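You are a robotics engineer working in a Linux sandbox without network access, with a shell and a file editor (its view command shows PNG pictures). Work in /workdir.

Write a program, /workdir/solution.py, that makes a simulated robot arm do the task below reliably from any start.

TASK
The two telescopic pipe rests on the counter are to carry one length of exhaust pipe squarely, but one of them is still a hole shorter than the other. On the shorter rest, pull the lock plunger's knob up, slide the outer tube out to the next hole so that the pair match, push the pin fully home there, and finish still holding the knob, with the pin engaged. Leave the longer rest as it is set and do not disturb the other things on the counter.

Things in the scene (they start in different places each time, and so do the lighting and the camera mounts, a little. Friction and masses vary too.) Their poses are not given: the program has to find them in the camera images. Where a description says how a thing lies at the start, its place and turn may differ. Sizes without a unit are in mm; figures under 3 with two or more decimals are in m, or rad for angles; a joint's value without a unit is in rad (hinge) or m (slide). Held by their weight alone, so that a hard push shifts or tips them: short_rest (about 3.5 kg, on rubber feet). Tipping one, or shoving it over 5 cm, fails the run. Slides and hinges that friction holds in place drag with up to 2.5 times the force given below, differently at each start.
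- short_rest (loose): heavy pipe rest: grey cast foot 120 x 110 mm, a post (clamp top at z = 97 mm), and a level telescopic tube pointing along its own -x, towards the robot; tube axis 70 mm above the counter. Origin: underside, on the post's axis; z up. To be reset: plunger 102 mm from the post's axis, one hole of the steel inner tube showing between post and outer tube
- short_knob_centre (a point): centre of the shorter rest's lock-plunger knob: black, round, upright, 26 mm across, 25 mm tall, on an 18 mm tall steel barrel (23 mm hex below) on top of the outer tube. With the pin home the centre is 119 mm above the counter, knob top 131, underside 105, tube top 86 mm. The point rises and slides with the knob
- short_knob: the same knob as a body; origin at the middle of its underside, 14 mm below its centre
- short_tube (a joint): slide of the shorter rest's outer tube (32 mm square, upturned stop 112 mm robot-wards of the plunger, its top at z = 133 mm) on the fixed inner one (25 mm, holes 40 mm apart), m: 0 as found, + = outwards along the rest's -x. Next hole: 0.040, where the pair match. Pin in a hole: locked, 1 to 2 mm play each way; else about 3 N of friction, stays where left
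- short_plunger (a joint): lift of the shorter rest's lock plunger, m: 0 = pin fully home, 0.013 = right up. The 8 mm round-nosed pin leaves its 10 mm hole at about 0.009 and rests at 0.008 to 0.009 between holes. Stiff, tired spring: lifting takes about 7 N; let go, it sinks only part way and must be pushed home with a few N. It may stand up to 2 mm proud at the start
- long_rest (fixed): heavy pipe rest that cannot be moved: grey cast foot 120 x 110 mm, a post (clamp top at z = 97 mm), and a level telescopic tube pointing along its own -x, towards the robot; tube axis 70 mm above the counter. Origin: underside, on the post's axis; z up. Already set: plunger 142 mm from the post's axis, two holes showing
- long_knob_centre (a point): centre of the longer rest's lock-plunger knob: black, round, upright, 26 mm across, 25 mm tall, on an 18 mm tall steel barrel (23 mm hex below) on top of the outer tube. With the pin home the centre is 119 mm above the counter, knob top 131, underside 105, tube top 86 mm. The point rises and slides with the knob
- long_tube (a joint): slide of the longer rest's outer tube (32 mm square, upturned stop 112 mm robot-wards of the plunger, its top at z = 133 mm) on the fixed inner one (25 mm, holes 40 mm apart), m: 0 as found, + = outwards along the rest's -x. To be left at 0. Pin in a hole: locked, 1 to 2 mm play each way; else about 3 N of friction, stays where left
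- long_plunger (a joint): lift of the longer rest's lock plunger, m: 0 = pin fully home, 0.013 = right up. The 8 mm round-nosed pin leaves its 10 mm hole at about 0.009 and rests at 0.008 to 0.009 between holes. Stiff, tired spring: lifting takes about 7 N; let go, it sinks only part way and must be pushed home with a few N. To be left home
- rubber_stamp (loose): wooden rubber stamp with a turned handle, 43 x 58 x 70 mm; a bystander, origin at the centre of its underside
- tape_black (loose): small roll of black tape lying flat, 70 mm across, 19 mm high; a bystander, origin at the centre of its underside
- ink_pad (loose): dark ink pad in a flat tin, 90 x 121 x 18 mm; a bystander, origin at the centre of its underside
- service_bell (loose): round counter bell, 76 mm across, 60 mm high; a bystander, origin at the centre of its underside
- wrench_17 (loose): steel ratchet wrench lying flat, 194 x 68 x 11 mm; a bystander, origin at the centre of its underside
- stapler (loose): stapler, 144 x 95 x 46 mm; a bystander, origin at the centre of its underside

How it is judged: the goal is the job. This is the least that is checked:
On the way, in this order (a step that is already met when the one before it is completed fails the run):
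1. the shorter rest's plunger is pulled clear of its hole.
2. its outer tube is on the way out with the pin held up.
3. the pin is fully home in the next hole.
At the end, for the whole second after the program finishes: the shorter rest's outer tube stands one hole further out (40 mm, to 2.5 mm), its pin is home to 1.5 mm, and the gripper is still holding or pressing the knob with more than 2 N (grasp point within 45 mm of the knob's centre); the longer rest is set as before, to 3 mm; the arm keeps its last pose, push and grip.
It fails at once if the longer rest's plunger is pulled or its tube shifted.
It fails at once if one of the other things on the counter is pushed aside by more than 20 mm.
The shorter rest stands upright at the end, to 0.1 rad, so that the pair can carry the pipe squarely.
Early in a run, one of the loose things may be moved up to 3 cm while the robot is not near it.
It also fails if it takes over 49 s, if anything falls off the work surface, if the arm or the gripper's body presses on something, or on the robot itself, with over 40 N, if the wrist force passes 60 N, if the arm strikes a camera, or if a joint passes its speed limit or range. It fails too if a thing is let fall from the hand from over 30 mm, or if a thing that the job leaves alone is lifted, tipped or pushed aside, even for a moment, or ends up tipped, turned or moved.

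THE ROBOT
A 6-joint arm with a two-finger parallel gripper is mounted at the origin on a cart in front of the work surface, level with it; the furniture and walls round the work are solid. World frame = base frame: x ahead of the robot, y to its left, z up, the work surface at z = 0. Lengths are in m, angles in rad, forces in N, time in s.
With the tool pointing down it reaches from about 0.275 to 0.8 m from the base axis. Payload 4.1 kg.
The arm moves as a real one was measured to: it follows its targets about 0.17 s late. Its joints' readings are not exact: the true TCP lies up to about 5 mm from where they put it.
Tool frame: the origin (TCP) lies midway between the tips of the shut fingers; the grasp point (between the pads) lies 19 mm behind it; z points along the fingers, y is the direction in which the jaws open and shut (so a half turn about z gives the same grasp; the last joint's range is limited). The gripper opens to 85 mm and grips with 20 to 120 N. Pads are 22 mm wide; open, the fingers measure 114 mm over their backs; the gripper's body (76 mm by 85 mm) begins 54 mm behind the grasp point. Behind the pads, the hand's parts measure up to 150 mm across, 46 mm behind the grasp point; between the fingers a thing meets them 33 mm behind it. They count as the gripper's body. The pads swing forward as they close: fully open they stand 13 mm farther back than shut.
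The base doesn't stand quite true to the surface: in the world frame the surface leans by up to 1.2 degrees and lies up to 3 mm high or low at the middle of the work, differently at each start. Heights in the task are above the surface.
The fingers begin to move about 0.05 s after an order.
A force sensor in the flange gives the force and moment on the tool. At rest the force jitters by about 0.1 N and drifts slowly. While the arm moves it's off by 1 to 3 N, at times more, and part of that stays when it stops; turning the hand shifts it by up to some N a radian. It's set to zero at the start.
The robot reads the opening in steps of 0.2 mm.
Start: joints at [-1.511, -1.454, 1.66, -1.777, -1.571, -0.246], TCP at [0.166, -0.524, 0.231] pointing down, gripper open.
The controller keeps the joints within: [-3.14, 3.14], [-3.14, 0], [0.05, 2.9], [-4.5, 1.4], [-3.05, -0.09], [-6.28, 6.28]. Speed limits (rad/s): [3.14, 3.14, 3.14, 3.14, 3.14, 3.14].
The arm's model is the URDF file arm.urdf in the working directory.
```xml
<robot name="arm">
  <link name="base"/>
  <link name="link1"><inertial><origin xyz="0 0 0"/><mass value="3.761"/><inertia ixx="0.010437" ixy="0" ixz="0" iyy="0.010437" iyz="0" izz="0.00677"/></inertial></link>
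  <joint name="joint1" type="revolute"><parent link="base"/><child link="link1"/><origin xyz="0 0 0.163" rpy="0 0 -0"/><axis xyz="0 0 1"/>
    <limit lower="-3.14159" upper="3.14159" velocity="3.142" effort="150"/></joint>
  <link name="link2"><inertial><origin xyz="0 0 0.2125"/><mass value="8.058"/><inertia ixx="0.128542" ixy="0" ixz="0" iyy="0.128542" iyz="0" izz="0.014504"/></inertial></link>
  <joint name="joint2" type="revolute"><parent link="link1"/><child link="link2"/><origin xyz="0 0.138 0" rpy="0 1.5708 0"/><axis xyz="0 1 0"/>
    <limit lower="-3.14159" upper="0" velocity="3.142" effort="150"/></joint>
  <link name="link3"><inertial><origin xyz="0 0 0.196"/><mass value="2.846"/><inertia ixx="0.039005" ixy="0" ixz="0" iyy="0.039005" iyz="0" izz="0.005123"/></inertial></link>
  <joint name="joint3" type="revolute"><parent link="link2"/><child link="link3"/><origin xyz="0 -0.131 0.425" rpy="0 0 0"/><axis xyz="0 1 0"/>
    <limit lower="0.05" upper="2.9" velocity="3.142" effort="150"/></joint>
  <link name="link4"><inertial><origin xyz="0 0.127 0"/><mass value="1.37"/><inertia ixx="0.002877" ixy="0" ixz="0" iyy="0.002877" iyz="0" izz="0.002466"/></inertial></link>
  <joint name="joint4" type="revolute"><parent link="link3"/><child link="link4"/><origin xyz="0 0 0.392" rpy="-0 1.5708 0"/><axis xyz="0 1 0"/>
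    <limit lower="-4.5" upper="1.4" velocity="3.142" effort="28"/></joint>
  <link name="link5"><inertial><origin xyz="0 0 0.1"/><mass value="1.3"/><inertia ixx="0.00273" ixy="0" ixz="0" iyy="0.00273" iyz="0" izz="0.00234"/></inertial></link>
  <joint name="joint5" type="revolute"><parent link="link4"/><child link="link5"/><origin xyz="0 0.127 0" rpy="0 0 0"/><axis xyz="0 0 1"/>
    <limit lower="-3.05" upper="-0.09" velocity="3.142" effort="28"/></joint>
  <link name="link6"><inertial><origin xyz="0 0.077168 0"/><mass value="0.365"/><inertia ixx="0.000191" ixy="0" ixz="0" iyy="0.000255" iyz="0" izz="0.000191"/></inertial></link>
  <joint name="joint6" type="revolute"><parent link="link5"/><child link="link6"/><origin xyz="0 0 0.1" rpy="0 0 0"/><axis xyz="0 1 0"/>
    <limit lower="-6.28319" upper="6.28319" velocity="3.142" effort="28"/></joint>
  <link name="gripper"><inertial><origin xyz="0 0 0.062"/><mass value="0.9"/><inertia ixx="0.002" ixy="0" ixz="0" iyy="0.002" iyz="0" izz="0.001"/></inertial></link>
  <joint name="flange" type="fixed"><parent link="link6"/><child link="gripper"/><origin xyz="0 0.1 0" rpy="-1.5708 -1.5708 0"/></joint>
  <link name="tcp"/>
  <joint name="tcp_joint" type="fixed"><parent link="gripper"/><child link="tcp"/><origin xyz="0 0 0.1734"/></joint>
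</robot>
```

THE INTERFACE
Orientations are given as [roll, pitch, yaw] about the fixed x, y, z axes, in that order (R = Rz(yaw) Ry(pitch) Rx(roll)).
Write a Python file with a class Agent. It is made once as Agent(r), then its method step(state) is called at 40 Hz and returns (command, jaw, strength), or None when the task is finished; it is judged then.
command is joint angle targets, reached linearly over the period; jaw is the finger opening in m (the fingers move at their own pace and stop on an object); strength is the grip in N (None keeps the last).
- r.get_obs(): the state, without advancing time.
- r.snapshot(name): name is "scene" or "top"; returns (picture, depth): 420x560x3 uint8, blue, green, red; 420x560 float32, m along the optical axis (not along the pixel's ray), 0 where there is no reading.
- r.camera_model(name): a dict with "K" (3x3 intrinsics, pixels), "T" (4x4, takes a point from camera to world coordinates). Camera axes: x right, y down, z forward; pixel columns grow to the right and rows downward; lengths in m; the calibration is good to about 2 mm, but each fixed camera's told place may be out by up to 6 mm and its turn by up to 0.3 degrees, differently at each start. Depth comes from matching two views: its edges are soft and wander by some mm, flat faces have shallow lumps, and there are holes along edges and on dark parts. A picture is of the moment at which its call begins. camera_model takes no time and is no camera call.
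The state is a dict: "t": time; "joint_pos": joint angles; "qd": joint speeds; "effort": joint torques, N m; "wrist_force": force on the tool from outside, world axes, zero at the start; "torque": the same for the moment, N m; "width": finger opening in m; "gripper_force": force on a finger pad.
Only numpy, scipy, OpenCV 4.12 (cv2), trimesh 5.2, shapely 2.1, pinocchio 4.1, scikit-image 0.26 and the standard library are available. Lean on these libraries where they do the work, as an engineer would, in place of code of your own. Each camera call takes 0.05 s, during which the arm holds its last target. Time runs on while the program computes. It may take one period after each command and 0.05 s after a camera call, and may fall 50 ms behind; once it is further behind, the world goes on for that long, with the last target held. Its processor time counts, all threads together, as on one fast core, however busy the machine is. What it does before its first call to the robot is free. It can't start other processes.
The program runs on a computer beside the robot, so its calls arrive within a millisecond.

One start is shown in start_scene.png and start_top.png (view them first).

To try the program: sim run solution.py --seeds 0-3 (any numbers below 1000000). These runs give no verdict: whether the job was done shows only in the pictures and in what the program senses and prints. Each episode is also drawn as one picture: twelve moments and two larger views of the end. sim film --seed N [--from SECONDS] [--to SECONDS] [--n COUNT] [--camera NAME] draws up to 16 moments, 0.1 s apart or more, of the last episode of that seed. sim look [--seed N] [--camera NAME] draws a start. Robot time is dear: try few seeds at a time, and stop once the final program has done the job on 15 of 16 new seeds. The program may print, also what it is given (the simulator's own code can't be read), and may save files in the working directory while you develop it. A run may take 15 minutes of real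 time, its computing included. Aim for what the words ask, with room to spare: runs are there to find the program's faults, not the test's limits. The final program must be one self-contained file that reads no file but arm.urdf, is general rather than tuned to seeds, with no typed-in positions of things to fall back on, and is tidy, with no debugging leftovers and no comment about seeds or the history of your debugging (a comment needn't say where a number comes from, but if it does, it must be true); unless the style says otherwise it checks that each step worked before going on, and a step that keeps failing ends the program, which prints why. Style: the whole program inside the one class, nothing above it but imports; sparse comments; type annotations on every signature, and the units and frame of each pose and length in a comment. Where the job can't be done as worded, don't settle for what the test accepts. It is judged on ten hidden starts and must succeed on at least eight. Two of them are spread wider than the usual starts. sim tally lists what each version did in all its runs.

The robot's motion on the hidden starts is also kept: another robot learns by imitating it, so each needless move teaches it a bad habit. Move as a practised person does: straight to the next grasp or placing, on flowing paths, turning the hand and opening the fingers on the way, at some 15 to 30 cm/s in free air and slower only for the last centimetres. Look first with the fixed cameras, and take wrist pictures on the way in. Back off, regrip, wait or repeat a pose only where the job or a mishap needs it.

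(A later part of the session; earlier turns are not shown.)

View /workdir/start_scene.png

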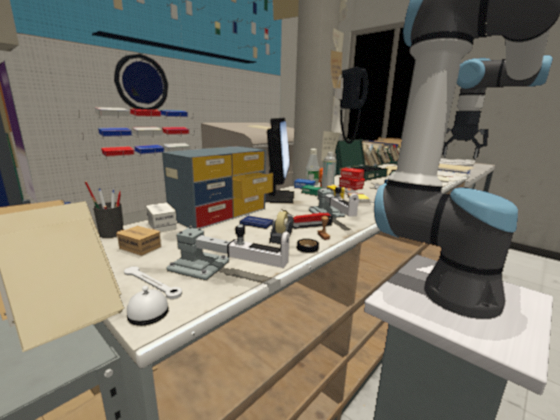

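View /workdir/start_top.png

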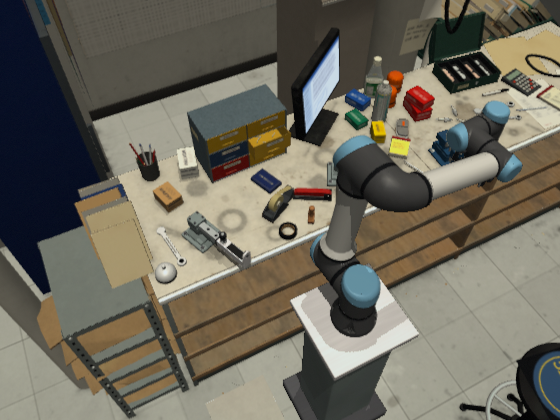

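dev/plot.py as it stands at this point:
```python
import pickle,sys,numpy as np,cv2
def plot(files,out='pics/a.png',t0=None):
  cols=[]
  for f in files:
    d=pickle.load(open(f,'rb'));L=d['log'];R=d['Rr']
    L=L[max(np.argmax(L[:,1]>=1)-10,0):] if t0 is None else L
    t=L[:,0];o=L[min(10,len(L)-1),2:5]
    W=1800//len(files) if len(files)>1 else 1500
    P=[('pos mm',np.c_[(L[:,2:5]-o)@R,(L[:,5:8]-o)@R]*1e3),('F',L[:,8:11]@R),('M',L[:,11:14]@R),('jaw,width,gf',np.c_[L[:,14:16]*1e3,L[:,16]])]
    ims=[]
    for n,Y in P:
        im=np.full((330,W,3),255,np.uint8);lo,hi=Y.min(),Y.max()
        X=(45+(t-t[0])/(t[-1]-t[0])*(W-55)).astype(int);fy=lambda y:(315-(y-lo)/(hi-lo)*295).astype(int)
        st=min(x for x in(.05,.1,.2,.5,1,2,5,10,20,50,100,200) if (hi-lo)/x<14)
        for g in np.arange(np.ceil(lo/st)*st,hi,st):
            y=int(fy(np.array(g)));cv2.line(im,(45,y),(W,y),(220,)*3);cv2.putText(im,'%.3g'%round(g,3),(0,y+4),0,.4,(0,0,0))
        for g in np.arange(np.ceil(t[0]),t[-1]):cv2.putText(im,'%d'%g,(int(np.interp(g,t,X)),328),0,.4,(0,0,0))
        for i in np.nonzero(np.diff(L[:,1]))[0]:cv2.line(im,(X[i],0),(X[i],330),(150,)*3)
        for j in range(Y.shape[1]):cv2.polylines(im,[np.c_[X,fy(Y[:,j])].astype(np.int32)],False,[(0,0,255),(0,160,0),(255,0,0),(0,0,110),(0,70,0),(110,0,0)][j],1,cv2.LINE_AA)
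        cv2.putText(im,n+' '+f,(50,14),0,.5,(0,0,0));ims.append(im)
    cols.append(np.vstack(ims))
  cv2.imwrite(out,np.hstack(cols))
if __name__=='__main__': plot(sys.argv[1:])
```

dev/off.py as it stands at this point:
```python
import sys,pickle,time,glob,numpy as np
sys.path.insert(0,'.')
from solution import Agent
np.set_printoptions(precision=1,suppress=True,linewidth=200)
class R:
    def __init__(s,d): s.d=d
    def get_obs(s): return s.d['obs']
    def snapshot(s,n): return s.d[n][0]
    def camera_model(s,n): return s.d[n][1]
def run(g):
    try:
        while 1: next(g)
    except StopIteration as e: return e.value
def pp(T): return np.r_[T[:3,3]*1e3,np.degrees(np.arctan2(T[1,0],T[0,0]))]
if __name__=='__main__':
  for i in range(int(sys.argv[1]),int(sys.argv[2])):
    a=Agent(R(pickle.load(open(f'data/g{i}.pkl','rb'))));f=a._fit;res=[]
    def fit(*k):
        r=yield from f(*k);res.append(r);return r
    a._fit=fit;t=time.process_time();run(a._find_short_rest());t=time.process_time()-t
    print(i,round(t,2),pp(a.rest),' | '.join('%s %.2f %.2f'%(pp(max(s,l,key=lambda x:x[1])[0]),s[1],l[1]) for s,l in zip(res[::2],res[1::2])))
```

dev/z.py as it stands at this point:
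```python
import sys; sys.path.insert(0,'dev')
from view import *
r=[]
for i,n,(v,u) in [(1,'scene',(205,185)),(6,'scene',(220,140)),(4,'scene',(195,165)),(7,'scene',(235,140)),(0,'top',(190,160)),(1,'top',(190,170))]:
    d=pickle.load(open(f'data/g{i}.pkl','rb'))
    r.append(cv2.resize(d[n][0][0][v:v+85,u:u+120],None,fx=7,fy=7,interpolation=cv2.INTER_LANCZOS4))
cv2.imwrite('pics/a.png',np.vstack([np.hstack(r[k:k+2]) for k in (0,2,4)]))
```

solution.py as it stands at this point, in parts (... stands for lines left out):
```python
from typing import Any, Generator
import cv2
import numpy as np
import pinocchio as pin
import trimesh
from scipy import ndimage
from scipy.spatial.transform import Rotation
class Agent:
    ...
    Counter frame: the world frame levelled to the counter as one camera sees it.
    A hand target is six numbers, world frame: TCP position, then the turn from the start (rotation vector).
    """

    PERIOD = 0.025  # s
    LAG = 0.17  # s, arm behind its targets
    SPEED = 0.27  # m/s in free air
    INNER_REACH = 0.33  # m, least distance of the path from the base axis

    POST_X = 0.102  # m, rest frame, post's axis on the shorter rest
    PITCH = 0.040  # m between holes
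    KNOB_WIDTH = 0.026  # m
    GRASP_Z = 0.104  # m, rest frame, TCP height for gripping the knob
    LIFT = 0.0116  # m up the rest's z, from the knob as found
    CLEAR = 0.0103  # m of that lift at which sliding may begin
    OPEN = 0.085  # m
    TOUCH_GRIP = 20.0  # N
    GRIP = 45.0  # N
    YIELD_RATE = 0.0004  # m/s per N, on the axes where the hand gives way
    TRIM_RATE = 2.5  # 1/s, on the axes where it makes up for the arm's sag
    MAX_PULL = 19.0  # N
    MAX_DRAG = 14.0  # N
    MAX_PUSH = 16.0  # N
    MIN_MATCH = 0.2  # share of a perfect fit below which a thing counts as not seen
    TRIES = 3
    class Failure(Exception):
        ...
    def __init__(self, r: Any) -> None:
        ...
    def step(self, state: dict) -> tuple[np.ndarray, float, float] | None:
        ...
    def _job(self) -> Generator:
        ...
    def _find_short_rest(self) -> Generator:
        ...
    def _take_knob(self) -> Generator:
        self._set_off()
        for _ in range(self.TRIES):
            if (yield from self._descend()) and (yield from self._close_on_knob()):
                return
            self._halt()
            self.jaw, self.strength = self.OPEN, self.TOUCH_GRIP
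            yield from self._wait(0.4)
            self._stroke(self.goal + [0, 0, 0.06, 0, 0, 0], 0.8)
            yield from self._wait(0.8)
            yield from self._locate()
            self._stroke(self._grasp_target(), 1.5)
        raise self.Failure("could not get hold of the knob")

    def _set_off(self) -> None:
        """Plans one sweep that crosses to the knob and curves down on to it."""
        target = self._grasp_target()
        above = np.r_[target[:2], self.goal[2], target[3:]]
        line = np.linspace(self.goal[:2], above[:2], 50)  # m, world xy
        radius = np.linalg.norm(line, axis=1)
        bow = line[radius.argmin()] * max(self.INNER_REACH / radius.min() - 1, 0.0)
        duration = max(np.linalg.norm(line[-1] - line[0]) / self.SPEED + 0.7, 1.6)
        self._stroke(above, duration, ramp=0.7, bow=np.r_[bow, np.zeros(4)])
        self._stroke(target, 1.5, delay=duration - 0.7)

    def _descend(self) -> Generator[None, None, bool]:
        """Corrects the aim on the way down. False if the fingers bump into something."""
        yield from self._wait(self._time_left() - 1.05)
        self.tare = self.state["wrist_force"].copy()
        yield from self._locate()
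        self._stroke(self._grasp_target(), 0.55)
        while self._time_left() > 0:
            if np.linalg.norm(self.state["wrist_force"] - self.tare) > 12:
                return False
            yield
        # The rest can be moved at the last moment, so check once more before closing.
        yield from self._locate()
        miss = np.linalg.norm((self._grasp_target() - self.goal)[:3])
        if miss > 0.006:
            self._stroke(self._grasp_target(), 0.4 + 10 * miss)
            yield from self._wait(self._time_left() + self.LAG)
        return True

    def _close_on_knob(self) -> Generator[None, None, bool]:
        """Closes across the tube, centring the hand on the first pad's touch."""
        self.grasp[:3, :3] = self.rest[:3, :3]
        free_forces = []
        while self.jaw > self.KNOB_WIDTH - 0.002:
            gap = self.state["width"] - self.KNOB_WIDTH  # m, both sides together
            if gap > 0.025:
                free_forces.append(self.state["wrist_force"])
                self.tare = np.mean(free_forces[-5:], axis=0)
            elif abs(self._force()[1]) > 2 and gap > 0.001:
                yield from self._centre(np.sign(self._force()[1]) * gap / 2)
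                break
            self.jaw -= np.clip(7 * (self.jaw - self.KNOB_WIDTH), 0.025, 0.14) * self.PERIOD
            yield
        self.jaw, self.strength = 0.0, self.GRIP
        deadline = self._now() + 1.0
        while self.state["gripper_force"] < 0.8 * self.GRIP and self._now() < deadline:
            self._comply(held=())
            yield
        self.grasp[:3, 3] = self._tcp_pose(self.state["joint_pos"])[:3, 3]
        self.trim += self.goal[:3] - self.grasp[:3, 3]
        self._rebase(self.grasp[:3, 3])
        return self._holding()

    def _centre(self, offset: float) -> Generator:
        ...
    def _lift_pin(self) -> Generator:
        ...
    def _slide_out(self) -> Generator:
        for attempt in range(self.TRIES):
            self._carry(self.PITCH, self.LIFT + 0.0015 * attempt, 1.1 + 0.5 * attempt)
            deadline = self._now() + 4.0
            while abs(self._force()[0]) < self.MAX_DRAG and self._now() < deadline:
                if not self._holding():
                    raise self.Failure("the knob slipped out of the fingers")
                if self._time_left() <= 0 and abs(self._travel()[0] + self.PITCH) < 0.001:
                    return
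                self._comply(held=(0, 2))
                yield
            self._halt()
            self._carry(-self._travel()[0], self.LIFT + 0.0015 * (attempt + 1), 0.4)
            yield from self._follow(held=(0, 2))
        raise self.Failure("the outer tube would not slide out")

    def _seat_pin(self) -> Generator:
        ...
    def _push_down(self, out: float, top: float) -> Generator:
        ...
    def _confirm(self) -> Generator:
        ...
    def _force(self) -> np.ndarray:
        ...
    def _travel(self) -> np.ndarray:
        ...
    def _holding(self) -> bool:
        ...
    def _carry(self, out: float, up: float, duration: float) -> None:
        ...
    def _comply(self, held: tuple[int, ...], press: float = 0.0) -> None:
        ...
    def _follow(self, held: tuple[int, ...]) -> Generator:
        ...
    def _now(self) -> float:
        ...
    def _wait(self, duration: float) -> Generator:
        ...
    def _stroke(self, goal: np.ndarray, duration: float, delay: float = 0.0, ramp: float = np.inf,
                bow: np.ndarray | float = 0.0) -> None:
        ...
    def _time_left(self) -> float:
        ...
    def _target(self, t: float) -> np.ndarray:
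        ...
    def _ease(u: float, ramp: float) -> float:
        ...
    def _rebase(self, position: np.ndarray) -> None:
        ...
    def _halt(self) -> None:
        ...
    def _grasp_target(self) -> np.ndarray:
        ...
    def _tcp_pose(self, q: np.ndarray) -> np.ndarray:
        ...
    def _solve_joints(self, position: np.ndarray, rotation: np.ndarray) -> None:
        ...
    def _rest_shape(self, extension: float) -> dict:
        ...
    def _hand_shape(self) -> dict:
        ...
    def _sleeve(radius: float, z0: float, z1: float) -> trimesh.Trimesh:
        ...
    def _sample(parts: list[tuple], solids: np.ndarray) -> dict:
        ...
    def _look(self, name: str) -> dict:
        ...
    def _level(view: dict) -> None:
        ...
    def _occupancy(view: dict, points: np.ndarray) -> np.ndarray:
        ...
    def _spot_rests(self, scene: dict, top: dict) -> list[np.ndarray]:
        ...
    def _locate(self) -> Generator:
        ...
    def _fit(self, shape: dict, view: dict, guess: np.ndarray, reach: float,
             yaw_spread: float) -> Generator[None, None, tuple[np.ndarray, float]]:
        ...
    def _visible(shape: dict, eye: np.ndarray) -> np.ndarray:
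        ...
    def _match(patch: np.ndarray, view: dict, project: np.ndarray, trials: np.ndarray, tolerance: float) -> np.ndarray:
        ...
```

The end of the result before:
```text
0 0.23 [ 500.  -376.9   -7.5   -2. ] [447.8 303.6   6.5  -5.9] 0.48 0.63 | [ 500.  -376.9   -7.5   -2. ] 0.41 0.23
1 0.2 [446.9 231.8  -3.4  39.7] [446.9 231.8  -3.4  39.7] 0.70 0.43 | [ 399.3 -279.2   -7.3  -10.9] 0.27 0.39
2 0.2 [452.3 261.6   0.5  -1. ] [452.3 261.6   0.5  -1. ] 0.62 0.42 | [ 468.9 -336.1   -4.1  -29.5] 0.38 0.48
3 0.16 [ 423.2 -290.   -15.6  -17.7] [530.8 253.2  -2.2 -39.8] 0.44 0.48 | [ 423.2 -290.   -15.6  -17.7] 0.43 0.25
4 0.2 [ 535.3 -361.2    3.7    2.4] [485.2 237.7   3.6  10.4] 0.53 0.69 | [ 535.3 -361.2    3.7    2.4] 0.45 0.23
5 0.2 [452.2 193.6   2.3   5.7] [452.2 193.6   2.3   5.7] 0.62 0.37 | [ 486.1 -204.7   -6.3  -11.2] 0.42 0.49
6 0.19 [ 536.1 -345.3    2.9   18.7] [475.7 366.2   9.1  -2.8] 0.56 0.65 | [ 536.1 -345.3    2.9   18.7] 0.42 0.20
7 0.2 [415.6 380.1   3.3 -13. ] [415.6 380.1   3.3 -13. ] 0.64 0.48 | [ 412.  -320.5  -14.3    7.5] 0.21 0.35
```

```bash
cd /workdir; cat > dev/wrap.py <<'E'

import pickle, os
Base = Agent
class Agent(Base):
    def __init__(s, r):
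        s.L=[]; s.ph=0; s.pics=[]; s.notes=[]
        super().__init__(r)
    def _look(s,n):
        o=s.r.get_obs(); snap=s.r.snapshot; r=s.r
        class P:
            get_obs=staticmethod(r.get_obs); camera_model=staticmethod(r.camera_model)
            def snapshot(_,n):
                x=snap(n); s.pics.append({'obs':o,'name':n,n:(x,r.camera_model(n))}); return x
        s.r=P()
        try: return super()._look(n)
        finally: s.r=r
    def _fit(s,shape,view,guess,*a):
        p,m=yield from super()._fit(shape,view,guess,*a)
        k='hand' if shape is s.hand_shape else 'short' if shape is s.short_shape else 'long'
        s.notes.append('t%.2f %s %s yaw %.1f m %.2f'%(s._now(),k,((p-guess*(k=='hand'))[:3,3]*1e3).round(1),np.degrees(np.arctan2(p[1,0],p[0,0])),m))
        return p,m
    def _centre(s,o): s.notes.append('centre %.1f'%(o*1e3)); yield from super()._centre(o)
    def _close_on_knob(s): s.ph+=1; return (yield from super()._close_on_knob())
    def _lift_pin(s): s.ph+=1; yield from super()._lift_pin()
    def _slide_out(s): s.ph+=1; yield from super()._slide_out()
    def _push_down(s,*a): s.ph+=1; yield from super()._push_down(*a)
    def _confirm(s): s.ph+=1; yield from super()._confirm()
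    def step(s,st):
        c=super().step(st)
        s.L.append(np.r_[st['t'],s.ph,s._tcp_pose(s.q)[:3,3],s._tcp_pose(st['joint_pos'])[:3,3],st['wrist_force'],st['torque'],s.jaw,st['width'],st['gripper_force']])
        if c is None or st['t']>25:
            L=np.array(s.L); k=L[:,1]>=1
            if k.any(): L[:,8:11]-=s.tare; L[:,11:14]-=L[k][6,11:14]
            f='/workdir/data/r%d.pkl'%len([f for f in os.listdir('/workdir/data') if f[0]=='r'])
            pickle.dump(dict(log=L,pics=s.pics,Rr=s.rest[:3,:3],notes=s.notes),open(f,'wb'))
            print(f,'travel',(s._travel()*1e3).round(1),'F',s._force().round(1)); print('\n'.join(s.notes)); return None
        return c
E
cat solution.py dev/wrap.py > dev/logged.py; sim run dev/logged.py --seeds 1;  sim run dev/logged.py --seeds 4; python3 dev/plot.py data/r0.pkl data/r1.pkl
```

View /workdir/pics/a.png

```text
seed 1: ran (10.68 s, 0.08 s of it while the program computed)
  peaks (forces smoothed over 0.04 s; joint_speed as a share of its limit): {'wrist_N': 9.21, 'joint_speed': 0.38}
  printed:
    Done: tube 40.0 mm out, pin home, knob held.
    /workdir/data/r0.pkl travel [-40.    0.6  -1. ] F [-3.   1.2  8.6]
    t0.23 short [447.3 232.   -3.7] yaw 39.7 m 0.70
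    t0.28 long [446.  230.7  -2.5] yaw 39.3 m 0.43
    t0.33 short [ 399.9 -282.1   -6.8] yaw -14.9 m 0.25
    t0.38 long [ 398.6 -278.8   -6.5] yaw -11.0 m 0.38
    t3.93 short [469.9 221.   -3.9] yaw 39.8 m 0.70
    t3.98 hand [ 4.2 -1.8 -3. ] yaw -137.9 m 0.70
    t4.98 short [470.2 221.   -4.1] yaw 39.9 m 0.59
    t5.03 hand [ 4.  -2.2 -2.9] yaw -140.2 m 0.71
    t9.33 short [440.7 197.1  -4.9] yaw 39.3 m 0.48
    t9.38 long [439.2 196.1  -4.4] yaw 39.6 m 0.62
seed 1 drawn, picture: /workdir/pics/film_11_1.png
1 run
seed 4: ran (9.93 s, 0.08 s of it while the program computed)
  peaks (forces smoothed over 0.04 s; joint_speed as a share of its limit): {'wrist_N': 8.51, 'joint_speed': 0.16}
  printed:
    Done: tube 40.0 mm out, pin home, knob held.
    /workdir/data/r1.pkl travel [-40.   -0.1  -0.9] F [-2.5  1.7  7.5]
    t0.23 short [486.8 237.4   3.5] yaw 10.0 m 0.53
    t0.28 long [485.8 237.7   3.5] yaw 10.4 m 0.69
    t0.33 short [ 535.2 -361.2    3.8] yaw 2.3 m 0.45
    t0.38 long [ 535.  -360.7    4.4] yaw 3.0 m 0.22
    t2.46 short [ 534.8 -361.     4.3] yaw 2.2 m 0.47
    t2.51 hand [ 1.7 -0.4  0.5] yaw -2.5 m 0.72
    t3.51 short [ 553.6 -369.5    3.7] yaw 2.6 m 0.43
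    t3.56 hand [ 1.1 -0.7 -1.4] yaw 2.2 m 0.65
    t8.58 short [ 516.5 -373.7    5.1] yaw 2.5 m 0.36
    t8.63 long [ 515.1 -373.     3.9] yaw 3.1 m 0.45
seed 4 drawn, picture: /workdir/pics/film_12_4.png
1 run
```

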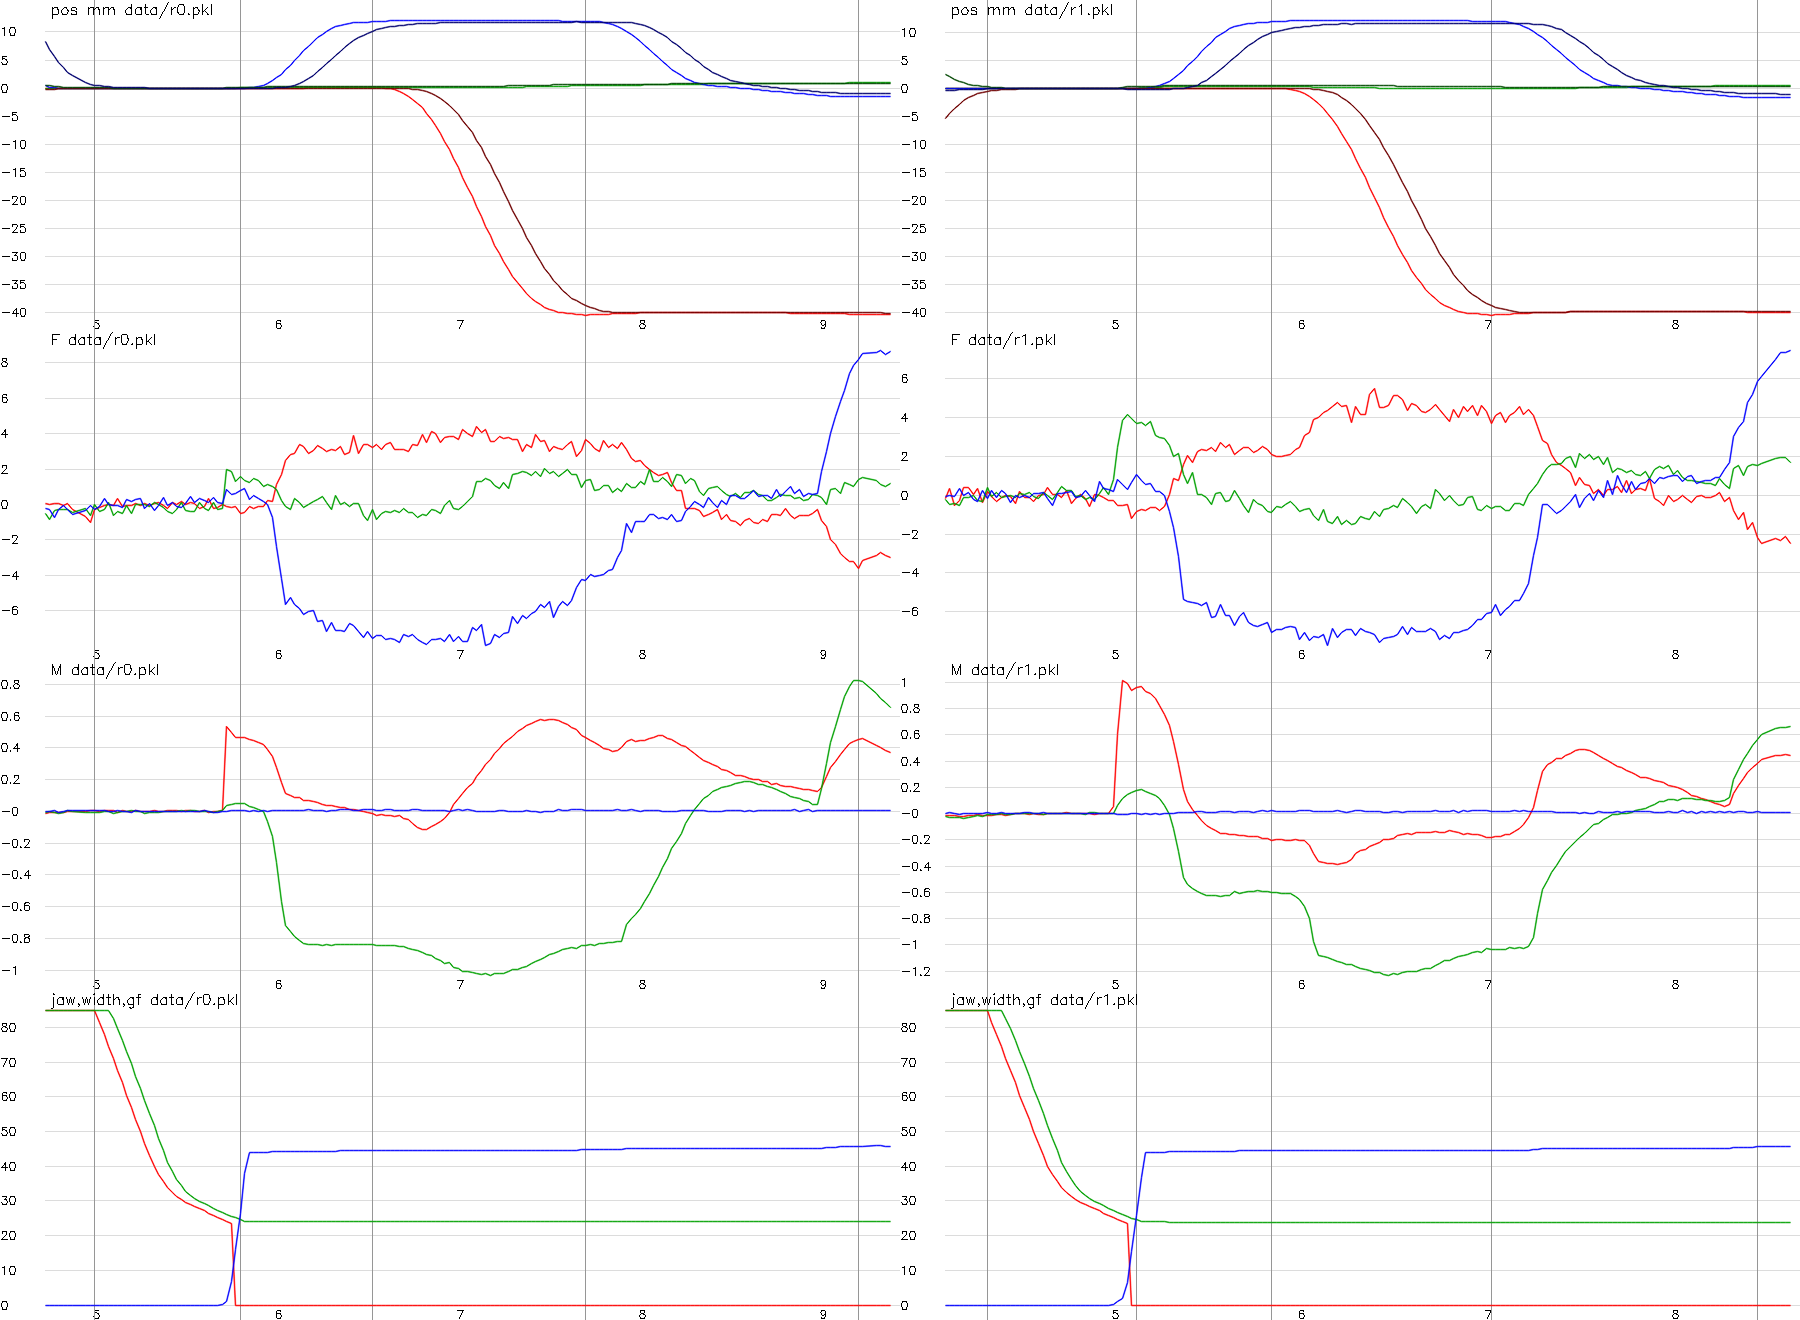

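```bash
cd /workdir; sim film --seed 4 --from 2.2 --to 3.7 --n 16 --camera scene; sim film --seed 1 --from 0.2 --to 3.95 --n 16 --camera top; python3 -c "
import cv2,numpy as np,glob,pickle
f=sorted(glob.glob('pics/part_*_4.png'))[-1];a=cv2.imread(f)
t=[cv2.resize(a[225*(i//4)+80:225*(i//4)+115,300*(i%4)+155:300*(i%4)+205],None,fx=8,fy=8,interpolation=cv2.INTER_CUBIC) for i in range(16)]
print([(round(2.2+.1*i,1),round(float(np.abs(t[i][100:200,40:130].astype(int)-t[i-1][100:200,40:130]).mean()),1)) for i in range(1,16)])
np.set_printoptions(precision=3,suppress=True,linewidth=200)
L=pickle.load(open('data/r1.pkl','rb'))['log'];k=(L[:,0]>2)&(L[:,0]<4.3)
v=np.linalg.norm(np.gradient(L[:,5:8],L[:,0],axis=0),axis=1)
print(np.c_[L[:,[0,2,3,4,5,6,7]],v][k][::2])"
```

View /workdir/pics/film_11_1.png

```text
picture: /workdir/pics/part_1_4.png
picture: /workdir/pics/part_2_1.png
[(2.3, 0.7), (2.4, 0.7), (2.5, 0.3), (2.6, 0.2), (2.7, 0.0), (2.8, 0.0), (2.9, 0.1), (3.0, 15.1), (3.1, 0.1), (3.2, 0.1), (3.3, 0.0), (3.4, 0.0), (3.5, 0.0), (3.6, 0.0), (3.7, 0.0)]
[[ 2.008  0.485 -0.383  0.231  0.439 -0.404  0.231  0.269]
 [ 2.058  0.496 -0.379  0.229  0.451 -0.399  0.231  0.265]
 [ 2.108  0.505 -0.374  0.228  0.463 -0.394  0.231  0.258]
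 [ 2.158  0.514 -0.371  0.225  0.475 -0.389  0.231  0.246]
 [ 2.208  0.521 -0.368  0.222  0.486 -0.384  0.23   0.231]
 [ 2.258  0.526 -0.365  0.218  0.496 -0.379  0.229  0.211]
 [ 2.308  0.53  -0.363  0.213  0.505 -0.375  0.226  0.19 ]
 [ 2.358  0.535 -0.361  0.201  0.513 -0.372  0.224  0.169]
 [ 2.458  0.536 -0.361  0.194  0.524 -0.366  0.217  0.121]
 [ 2.508  0.536 -0.361  0.186  0.528 -0.365  0.212  0.132]
 [ 2.558  0.536 -0.361  0.178  0.531 -0.363  0.206  0.143]
 [ 2.608  0.536 -0.361  0.17   0.533 -0.362  0.199  0.148]
 [ 2.658  0.536 -0.361  0.162  0.535 -0.362  0.192  0.151]
 [ 2.708  0.536 -0.361  0.154  0.535 -0.361  0.184  0.156]
 [ 2.758  0.535 -0.36   0.146  0.536 -0.361  0.176  0.16 ]
 [ 2.808  0.535 -0.36   0.139  0.536 -0.361  0.168  0.16 ]
 [ 2.858  0.535 -0.36   0.132  0.536 -0.361  0.16   0.157]
 [ 2.908  0.535 -0.36   0.126  0.536 -0.361  0.153  0.151]
 [ 2.958  0.534 -0.36   0.121  0.535 -0.361  0.145  0.143]
 [ 3.008  0.534 -0.36   0.117  0.535 -0.361  0.138  0.131]
 [ 3.058  0.534 -0.36   0.114  0.535 -0.36   0.132  0.118]
 [ 3.108  0.534 -0.36   0.111  0.535 -0.36   0.127  0.103]
 [ 3.158  0.534 -0.36   0.11   0.535 -0.36   0.122  0.087]
 [ 3.208  0.534 -0.36   0.109  0.534 -0.36   0.118  0.071]
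 [ 3.258  0.534 -0.36   0.108  0.534 -0.36   0.115  0.056]
 [ 3.308  0.534 -0.36   0.108  0.534 -0.36   0.112  0.04 ]
 [ 3.358  0.534 -0.36   0.108  0.534 -0.36   0.111  0.03 ]
 [ 3.408  0.534 -0.36   0.108  0.534 -0.36   0.109  0.019]
 [ 3.508  0.534 -0.36   0.108  0.534 -0.36   0.108  0.006]
 [ 3.558  0.534 -0.36   0.108  0.534 -0.36   0.108  0.004]
 [ 3.608  0.535 -0.36   0.108  0.534 -0.36   0.108  0.002]
 [ 3.658  0.535 -0.361  0.108  0.534 -0.36   0.108  0.001]
 [ 3.708  0.537 -0.361  0.108  0.534 -0.36   0.108  0.004]
 [ 3.758  0.539 -0.362  0.108  0.535 -0.36   0.108  0.009]
 [ 3.808  0.542 -0.363  0.108  0.535 -0.361  0.108  0.021]
 [ 3.858  0.545 -0.365  0.109  0.537 -0.361  0.108  0.033]
 [ 3.908  0.548 -0.366  0.109  0.538 -0.362  0.108  0.045]
 [ 3.958  0.551 -0.367  0.109  0.541 -0.363  0.108  0.054]
 [ 4.008  0.552 -0.368  0.109  0.543 -0.364  0.108  0.057]
 [ 4.058  0.553 -0.368  0.109  0.546 -0.365  0.109  0.055]
 [ 4.108  0.554 -0.368  0.109  0.548 -0.366  0.109  0.047]
 [ 4.158  0.554 -0.368  0.109  0.55  -0.367  0.109  0.036]
 [ 4.208  0.554 -0.368  0.109  0.552 -0.367  0.109  0.025]
 [ 4.258  0.554 -0.368  0.109  0.552 -0.368  0.109  0.015]]
```

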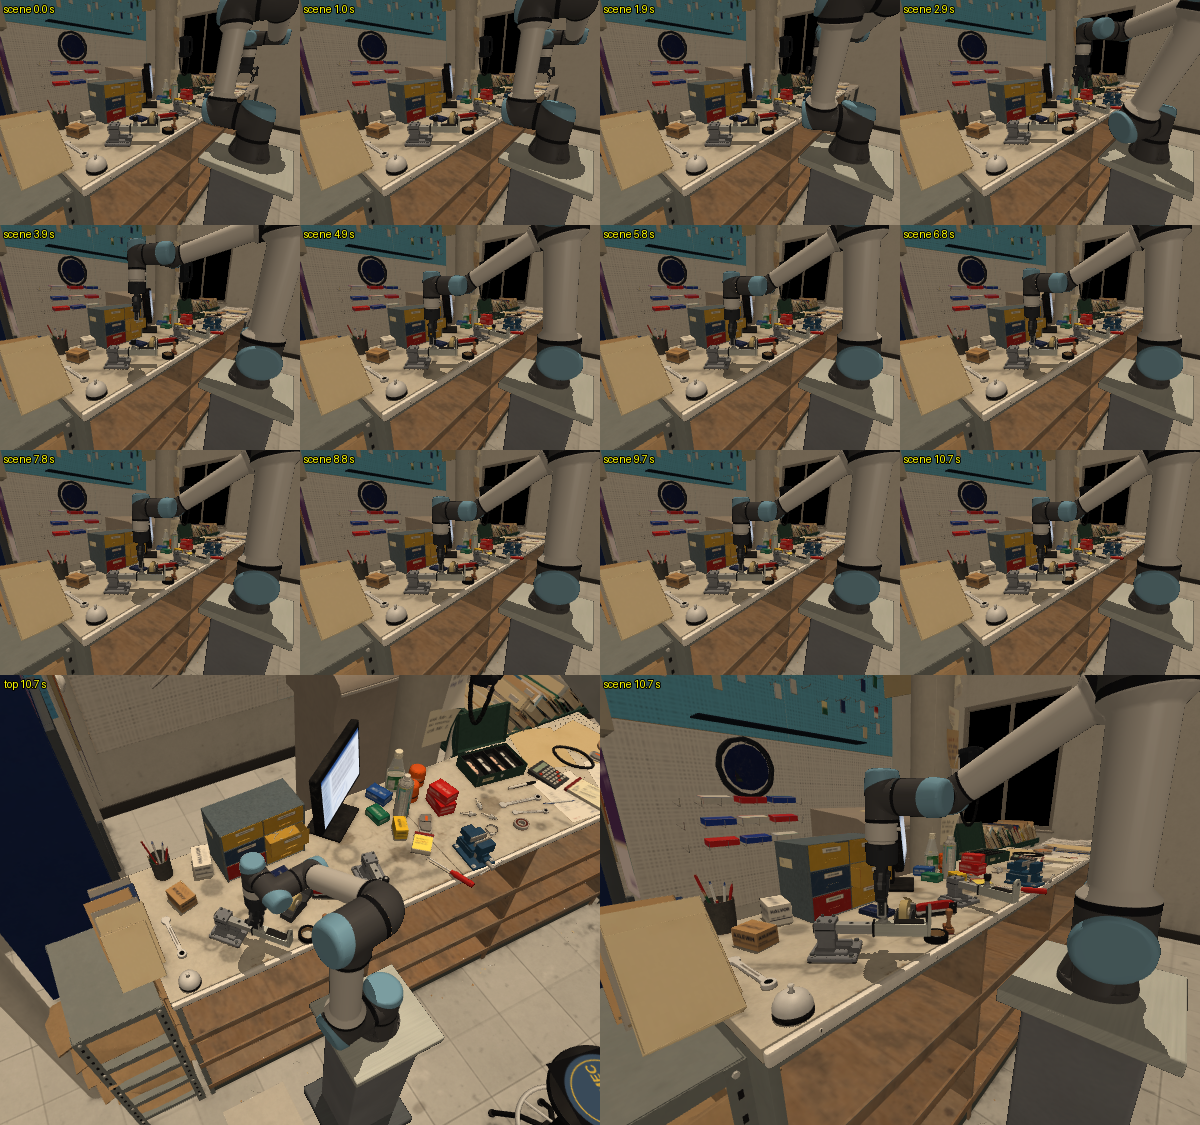

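```bash
cd /workdir; (cat solution.py dev/wrap.py; cat <<'E'
    SPEED=0.5
    def _job(s):
        yield from s._find_short_rest()
        s._set_off()
        yield from s._wait(s._time_left())
        for _ in range(6):
            yield from s._locate(); yield from s._wait(.3)
E
) > dev/early.py; sim run dev/early.py --seeds 4 | grep -v hand
```

```text
seed 4: ran (6.81 s, 0.08 s of it while the program computed)
  peaks (forces smoothed over 0.04 s; joint_speed as a share of its limit): {'wrist_N': 1.23, 'joint_speed': 0.26}
  printed:
    /workdir/data/r2.pkl travel [ 536.5 -360.8  107.8] F [ 6.1 -1.8  0.6]
    t0.23 short [486.8 237.4   3.5] yaw 10.0 m 0.53
    t0.28 long [485.8 237.7   3.5] yaw 10.4 m 0.69
    t0.33 short [ 535.2 -361.2    3.8] yaw 2.3 m 0.45
    t0.38 long [ 535.  -360.7    4.4] yaw 3.0 m 0.22
    t2.91 short [ 536.1 -361.     4.4] yaw 3.0 m 0.44
    t3.36 short [ 550.9 -369.5    3.4] yaw 2.4 m 0.44
    t3.81 short [ 555.3 -370.     3. ] yaw 2.4 m 0.41
    t4.26 short [ 554.5 -369.5    3.3] yaw 3.0 m 0.42
    t4.71 short [ 554.4 -369.8    2.7] yaw 2.3 m 0.41
    t5.16 short [ 554.9 -369.6    2.8] yaw 3.1 m 0.44
seed 4 drawn, picture: /workdir/pics/film_13_4.png
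1 run
```

```bash
cd /workdir; cat > dev/watch.py <<'E'
import numpy as np, pickle, os, cv2
class Agent:
    def __init__(s, r):
        s.r=r; d={n:(r.snapshot(n), r.camera_model(n)) for n in ("scene","top")}; d['obs']=r.get_obs(); s.q=d['obs']['joint_pos']
        pickle.dump(d,open('/workdir/data/g%d.pkl'%len([f for f in os.listdir('/workdir/data') if f[0]=='g']),'wb'))
        s.im=cv2.GaussianBlur(d['scene'][0][0],(3,3),0).astype(int); s.t=0
    def step(s, st):
        if st['t']>s.t+.2:
            s.t=st['t']; im=cv2.GaussianBlur(s.r.snapshot('scene')[0],(3,3),0).astype(int)
            v,u=np.nonzero(np.abs(im-s.im).max(2)>30); s.im=im
            if len(u)>15: print('moved by',round(s.t,2),len(u),int(u.mean()),int(v.mean())); return None
        return None if st['t']>6 else (s.q,.085,None)
E
for s in 10 11 12 13 14 15 16 17 18 19 20 21; do sim run dev/watch.py --seeds $s | grep -E 'moved|ran' | tr '\n' ' '; echo; done; OMP_NUM_THREADS=1 python3 dev/off.py 8 20
```

```text
seed 10: ran (7.32 s) 
seed 11: ran (7.32 s) 
seed 12: ran (7.32 s) 
seed 13: ran (7.32 s) 
seed 14: ran (7.32 s) 
seed 15: ran (7.32 s) 
seed 16: ran (7.32 s) 
seed 17: ran (7.32 s) 
seed 18: ran (7.32 s) 
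seed 19: ran (7.32 s) 
seed 20: ran (7.32 s) 
seed 21: ran (7.32 s) 
8 0.21 [ 525.8 -350.5   -2.    -9.2] [523.  136.9   1.4  14.3] 0.40 0.51 | [ 525.8 -350.5   -2.    -9.2] 0.41 0.24
9 0.2 [542.5 265.6  -5.   15.8] [542.5 265.6  -5.   15.8] 0.67 0.44 | [ 414.8 -401.7   -5.     8.7] 0.15 0.25
10 0.18 [433.9 316.3  -2.8   2.2] [433.9 316.3  -2.8   2.2] 0.64 0.42 | [ 453.2 -351.4    3.8   -9.7] 0.33 0.42
11 0.14 [519.8 263.6   4.  -32.7] [519.8 263.6   4.  -32.7] 0.52 0.43 | [ 484.3 -230.4   -1.4  -19.3] 0.47 0.57
12 0.2 [511.1 292.6  -1.3   3.3] [511.1 292.6  -1.3   3.3] 0.58 0.40 | [ 480.2 -379.4   -0.6    7.9] 0.26 0.39
13 0.19 [ 497.6 -315.   -13.3  -36.5] [464.6 201.1  -4.   -8.8] 0.50 0.63 | [ 497.6 -315.   -13.3  -36.5] 0.46 0.35
14 0.19 [ 479.  -245.    -3.3  -18.4] [506.4 290.3  -6.2  27.5] 0.55 0.68 | [ 479.  -245.    -3.3  -18.4] 0.54 0.36
15 0.19 [ 478.1 -270.7   -4.2  -23.6] [435.3 250.3   4.2  17.9] 0.57 0.71 | [ 478.1 -270.7   -4.2  -23.6] 0.48 0.33
16 0.19 [528.7 199.6  -2.3   0.6] [528.7 199.6  -2.3   0.6] 0.65 0.43 | [ 424.4 -362.2   -9.1    6. ] 0.24 0.36
17 0.15 [430.4 302.2   0.9 -28.1] [430.4 302.2   0.9 -28.1] 0.58 0.45 | [ 498.7 -288.    -7.7    3.1] 0.38 0.47
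18 0.2 [541.8 114.6   5.1   7.5] [541.8 114.6   5.1   7.5] 0.60 0.37 | [ 412.2 -326.7    5.6    5.8] 0.26 0.37
19 0.2 [ 491.6 -391.5    6.4  -16.6] [514.7 327.6   4.3 -13.3] 0.53 0.63 | [ 491.6 -391.5    6.4  -16.6] 0.45 0.26
```

```bash
cd /workdir; sed -e '/pickle.dump/d' -e 's/s.t+.2/s.t+.05/' dev/watch.py > dev/watch2.py; for s in 1 4; do sim run dev/watch2.py --seeds $s | head -5; done
```

```text
seed 1: ran (7.37 s)
  peaks (forces smoothed over 0.04 s; joint_speed as a share of its limit): {'wrist_N': 0.03, 'joint_speed': 0.0}
seed 1 drawn, picture: /workdir/pics/film_26_1.png
1 run
seed 4: ran (7.37 s)
  peaks (forces smoothed over 0.04 s; joint_speed as a share of its limit): {'wrist_N': 0.02, 'joint_speed': 0.0}
seed 4 drawn, picture: /workdir/pics/film_27_4.png
1 run
```

```bash
cd /workdir; cat > dev/watch3.py <<'E'
import numpy as np, cv2
class Agent:
    def __init__(s, r):
        s.r=r; s.q=r.get_obs()['joint_pos']; s.t=1.3; s.im=None
    def step(s, st):
        u=np.clip((st['t']-.38)/.7,0,1); q=s.q+np.array([0,0,0,0,0,0])+np.array([.25,0,0,0,0,0])*(1-np.cos(np.pi*u))/2
        if st['t']>s.t+.1:
            s.t=st['t']; im=cv2.GaussianBlur(s.r.snapshot('scene')[0][170:340,100:375],(3,3),0).astype(int)
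            if s.im is not None:
                v,u=np.nonzero(np.abs(im-s.im).max(2)>30)
                if len(u)>15: print('moved by',round(s.t,2),len(u),int(u.mean())+100,int(v.mean())+170); return None
            s.im=im
        return None if st['t']>6 else (q,.085,None)
E
for s in 1 4; do sim run dev/watch3.py --seeds $s | grep -E 'moved|ran' | tr '\n' ' '; echo; done
python3 -c "
import cv2,numpy as np
a=cv2.imread('pics/part_2_1.png')
t=[a[225*(i//4)+110:225*(i//4)+135,300*(i%4)+100:300*(i%4)+122].astype(int) for i in range(16)]
print([(round(.2+.25*i,2),round(float(np.abs(t[i]-t[i-1]).mean()),1)) for i in range(1,16)])"
```

```text
seed 1: ran (4.53 s)     moved by 3.17 2319 245 249 
seed 4: ran (4.9 s)     moved by 3.55 324 329 189 
[(0.45, 0.0), (0.7, 0.0), (0.95, 0.0), (1.2, 0.0), (1.45, 0.0), (1.7, 0.0), (1.95, 0.0), (2.2, 0.0), (2.45, 0.0), (2.7, 0.0), (2.95, 16.7), (3.2, 0.0), (3.45, 0.0), (3.7, 0.0), (3.95, 9.5)]
```

```bash
cd /workdir; sed -i -e "s/s.im=None$/s.im=None; s.n=0/" -e "s/^        u=np.clip/        s.n+=1; u=np.clip/" -e "s/round(s.t,2),len/round(s.t,2),'commanded',round(s.n*.025,2),len/" -e "s/s.t+.1:/s.t+.2:/" dev/watch3.py; for s in 10 11 12 13 14 15 16 17 18 19; do sim run dev/watch3.py --seeds $s | grep -E 'moved|ran' | tr '\n' ' '; echo; done
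```

```text
seed 10: ran (5.77 s)     moved by 4.42 commanded 3.8 217 330 202 
seed 11: ran (5.33 s)     moved by 3.98 commanded 3.45 2561 219 244 
seed 12: ran (4.65 s)     moved by 3.3 commanded 2.93 2153 209 269 
seed 13: ran (3.3 s)     moved by 1.95 commanded 1.88 1716 209 246 
seed 14: ran (4.65 s)     moved by 3.3 commanded 2.93 1196 210 250 
seed 15: ran (6.22 s)     moved by 4.88 commanded 4.15 759 326 203 
seed 16: ran (3.08 s)     moved by 1.73 commanded 1.7 925 325 206 
seed 17: ran (5.55 s)     moved by 4.2 commanded 3.62 485 338 200 
seed 18: ran (4.2 s)     moved by 2.85 commanded 2.58 2302 227 246 
seed 19: ran (5.77 s)     moved by 4.42 commanded 3.8 2257 216 270
```

```bash
cd /workdir; python3 - <<'E'
s=open('solution.py').read()
def rep(a,b):
    global s
    assert s.count(a)==1,a
    s=s.replace(a,b)
rep("""    INNER_REACH""","""    LEAST_CROSSING = 3.3  # s: the rest may be moved early on, which must be over before the fingers close
    INNER_REACH""")
rep("""self.SPEED + 0.7, 1.6)""","""self.SPEED + 0.7, self.LEAST_CROSSING)""")
rep("""self._stroke(target, 1.5, delay=duration - 0.7)""","""self._stroke(target, 1.8, delay=duration - 0.7)""")
rep("""            self._stroke(self._grasp_target(), 1.5)
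""","""            self._stroke(self._grasp_target(), 0.6)
""") if 0 else None
a=s.index('        yield from self._wait(self._time_left() - 1.05)'); b=s.index('        yield from self._locate()\n        miss')
s=s[:a]+'''        arrival = self._now() + self._time_left()
        for lead in (1.6, 0.85):  # s before arrival
            yield from self._wait(arrival - lead - self._now())
            self.tare = self.state["wrist_force"].copy()
            yield from self._locate()
            self._stroke(self._grasp_target(), 0.65 * lead)
        while self._time_left() > 0:
            if np.linalg.norm(self.state["wrist_force"] - self.tare) > 12:
                return False
            yield
        # The fingers stay wide open until a last look shows that the knob is still between them.
'''+s[b:]
rep("""            self._stroke(self._grasp_target(), 1.5)
""","""            self._stroke(self._grasp_target(), 1.8)
""")
rep("""            if gap > 0.025:
                free_forces.append(self.state["wrist_force"])
                self.tare = np.mean(free_forces[-5:], axis=0)
            elif abs(self._force()[1]) > 2 and gap > 0.001:
                yield from""","""            if len(free_forces) < 8:
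                free_forces.append(self.state["wrist_force"])
                self.tare = np.mean(free_forces[-5:], axis=0)
            elif abs(self._force()[1]) > 2.5 and gap > 0.001:
                if gap > 0.025:
                    return False
                yield from""")
rep("self.PITCH) < 0.001:","self.PITCH) < 0.0015:")
open('solution.py','w').write(s)
E
cat > dev/occ.py <<'E'
import sys; sys.path.insert(0,'dev')
from off import *
import copy
rng=np.random.default_rng(1)
for i in range(20):
    d=pickle.load(open(f'data/g{i}.pkl','rb'));a=Agent(R(d));run(a._find_short_rest());T=a.rest
    v=a._look('scene');E=[]
    for k in range(12):
        g=T.copy();an=rng.uniform(0,6.28);g[:2,3]+=.033*np.array([np.cos(an),np.sin(an)])
        import pinocchio as pin; g[:3,:3]=g[:3,:3]@pin.rpy.rpyToMatrix(0,0,rng.uniform(-.1,.1))
        E.append(pp(run(a._fit(a.short_shape,v,g,.036,.04))[0])-pp(T))
    print(i,pp(T),'jump max err',np.abs(E).max(0))
    if T[1,3]>0: continue
    m=d['scene'][1]
    for x in (.03,-.0,-.02,-.045):
        c=m['K']@(np.linalg.inv(m['T'])@T@[-x,0,.1,1])[:3];u=int(c[0]/c[2])
        e=copy.deepcopy(d);e['scene'][0][1][:,u:]=.62;e['scene'][0][1][:,u-2:u]=0;e['scene'][0][0][:,u:]=(170,150,100)
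        b=Agent(R(e));f=b._fit;res=[]
        def fit(*k):
            r=yield from f(*k);res.append(round(r[1],2));return r
        b._fit=fit
        try: run(b._find_short_rest());print('     hide',x,pp(b.rest)-pp(T),res)
        except Exception as ex: print('     hide',x,ex,res[:4])
E
OMP_NUM_THREADS=1 python3 dev/occ.py
```

```text
0 [ 500.  -376.9   -7.5   -2. ] jump max err [0.2 0.2 0.1 0.1]
     hide 0.03 [ 0.   1.  -0.1 -0.8] [0.46, 0.61, 0.25, 0.23]
     hide -0.0 [-1.7 -1.1 -4.1  0.8] [0.46, 0.61, 0.21, 0.2]
     hide -0.02 [  -8.1 1053.5    6.2  -83.4] [0.46, 0.61, 0.24, 0.24]
     hide -0.045 [  -7.9 1053.6    6.9  -82.9] [0.46, 0.6, 0.24, 0.24]
1 [446.9 231.8  -3.4  39.7] jump max err [1.3 0.9 1.2 0.1]
2 [452.3 261.6   0.5  -1. ] jump max err [0.7 0.1 0.4 0.1]
3 [ 423.2 -290.   -15.6  -17.7] jump max err [0.4 0.1 0.  0.1]
     hide 0.03 [-0.  0.  0. -0.] [0.43, 0.48, 0.34, 0.27]
     hide -0.0 the shorter rest could not be made out [0.44, 0.48, 0.24, 0.24]
     hide -0.02 [-0.   8.5 -1.3 -4.9] [0.44, 0.47, 0.22, 0.2]
     hide -0.045 [ 75.8 973.3  18.4 -66.1] [0.44, 0.48, 0.24, 0.23]
4 [ 535.3 -361.2    3.7    2.4] jump max err [0.2 0.2 0.1 0.1]
     hide 0.03 [ 1.   2.2  0.2 -1.7] [0.52, 0.68, 0.26, 0.24]
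     hide -0.0 [-2.4 -0.9 -0.8  0. ] [0.51, 0.68, 0.21, 0.2]
     hide -0.02 [227.8 407.8 -19.2 -90.4] [0.51, 0.68, 0.5, 0.49]
     hide -0.045 [227.9 409.1 -20.1 -90.2] [0.51, 0.68, 0.5, 0.49]
5 [452.2 193.6   2.3   5.7] jump max err [0.7 0.2 0.2 0.3]
6 [ 536.1 -345.3    2.9   18.7] jump max err [1.9 0.8 0.2 0.1]
     hide 0.03 [ 2.5 -0.  -0.7  0.5] [0.55, 0.64, 0.23, 0.23]
     hide -0.0 [ 234.3  334.9  -27.8 -103.6] [0.55, 0.64, 0.39, 0.33]
     hide -0.02 [ 234.2  337.6  -26.3 -104. ] [0.55, 0.64, 0.39, 0.33]
     hide -0.045 [ 234.2  338.5  -26.4 -103.9] [0.55, 0.64, 0.39, 0.33]
7 [415.6 380.1   3.3 -13. ] jump max err [0.1 0.2 0.1 0.1]
8 [ 525.8 -350.5   -2.    -9.2] jump max err [0.3 0.4 0.2 0.1]
     hide 0.03 [ 0.4  0.6 -0.  -0.5] [0.4, 0.51, 0.22, 0.13]
     hide -0.0 the shorter rest could not be made out [0.4, 0.51, 0.19, 0.19]
     hide -0.02 the shorter rest could not be made out [0.4, 0.51, 0.17, 0.16]
     hide -0.045 the shorter rest could not be made out [0.4, 0.51, 0.16, 0.21]
9 [542.5 265.6  -5.   15.8] jump max err [0.3 0.2 0.2 0.1]
10 [433.9 316.3  -2.8   2.2] jump max err [0.8 0.3 0.4 0.5]
11 [519.8 263.6   4.  -32.7] jump max err [0.8 0.8 0.8 0.7]
12 [511.1 292.6  -1.3   3.3] jump max err [1.2 0.4 0.5 0.1]
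13 [ 497.6 -315.   -13.3  -36.5] jump max err [1.5 0.2 0.4 0.2]
     hide 0.03 [-3.6 -0.2 -0.4  0.4] [0.5, 0.64, 0.3, 0.22]
     hide -0.0 the shorter rest could not be made out [0.5, 0.64, 0.19, 0.17]
     hide -0.02 the shorter rest could not be made out [0.5, 0.63, 0.17, 0.17]
     hide -0.045 [  18.3 1003.    44.5  145.7] [0.5, 0.63, 0.21, 0.16]
14 [ 479.  -245.    -3.3  -18.4] jump max err [0.5 0.2 0.2 0.3]
     hide 0.03 [ 1.3  0.4 -2.4 -0.5] [0.54, 0.68, 0.35, 0.23]
     hide -0.0 [ 0.5  2.3 -2.9 -1.7] [0.54, 0.68, 0.22, 0.2]
     hide -0.02 the shorter rest could not be made out [0.54, 0.68, 0.19, 0.17]
     hide -0.045 [ 37.2 923.4   5.2 -63.7] [0.54, 0.68, 0.25, 0.24]
15 [ 478.1 -270.7   -4.2  -23.6] jump max err [0.6 0.3 0.5 0.4]
     hide 0.03 [ 3.3 -0.1 -0.1 -0.2] [0.57, 0.71, 0.27, 0.18]
     hide -0.0 the shorter rest could not be made out [0.56, 0.71, 0.2, 0.19]
     hide -0.02 the shorter rest could not be made out [0.56, 0.71, 0.18, 0.17]
     hide -0.045 the shorter rest could not be made out [0.56, 0.71, 0.17, 0.15]
16 [528.7 199.6  -2.3   0.6] jump max err [0.5 0.1 0.1 0.2]
17 [430.4 302.2   0.9 -28.1] jump max err [1.3 1.6 0.3 0.5]
18 [541.8 114.6   5.1   7.5] jump max err [0.2 0.2 0.1 0.1]
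19 [ 491.6 -391.5    6.4  -16.6] jump max err [0.8 0.4 0.1 0.3]
     hide 0.03 [ 2.1  0.5 -0.2 -0.4] [0.53, 0.64, 0.27, 0.17]
     hide -0.0 the shorter rest could not be made out [0.54, 0.64, 0.18, 0.17]
     hide -0.02 the shorter rest could not be made out [0.54, 0.64, 0.16, 0.15]
     hide -0.045 the shorter rest could not be made out [0.54, 0.64, 0.15, 0.2]
```

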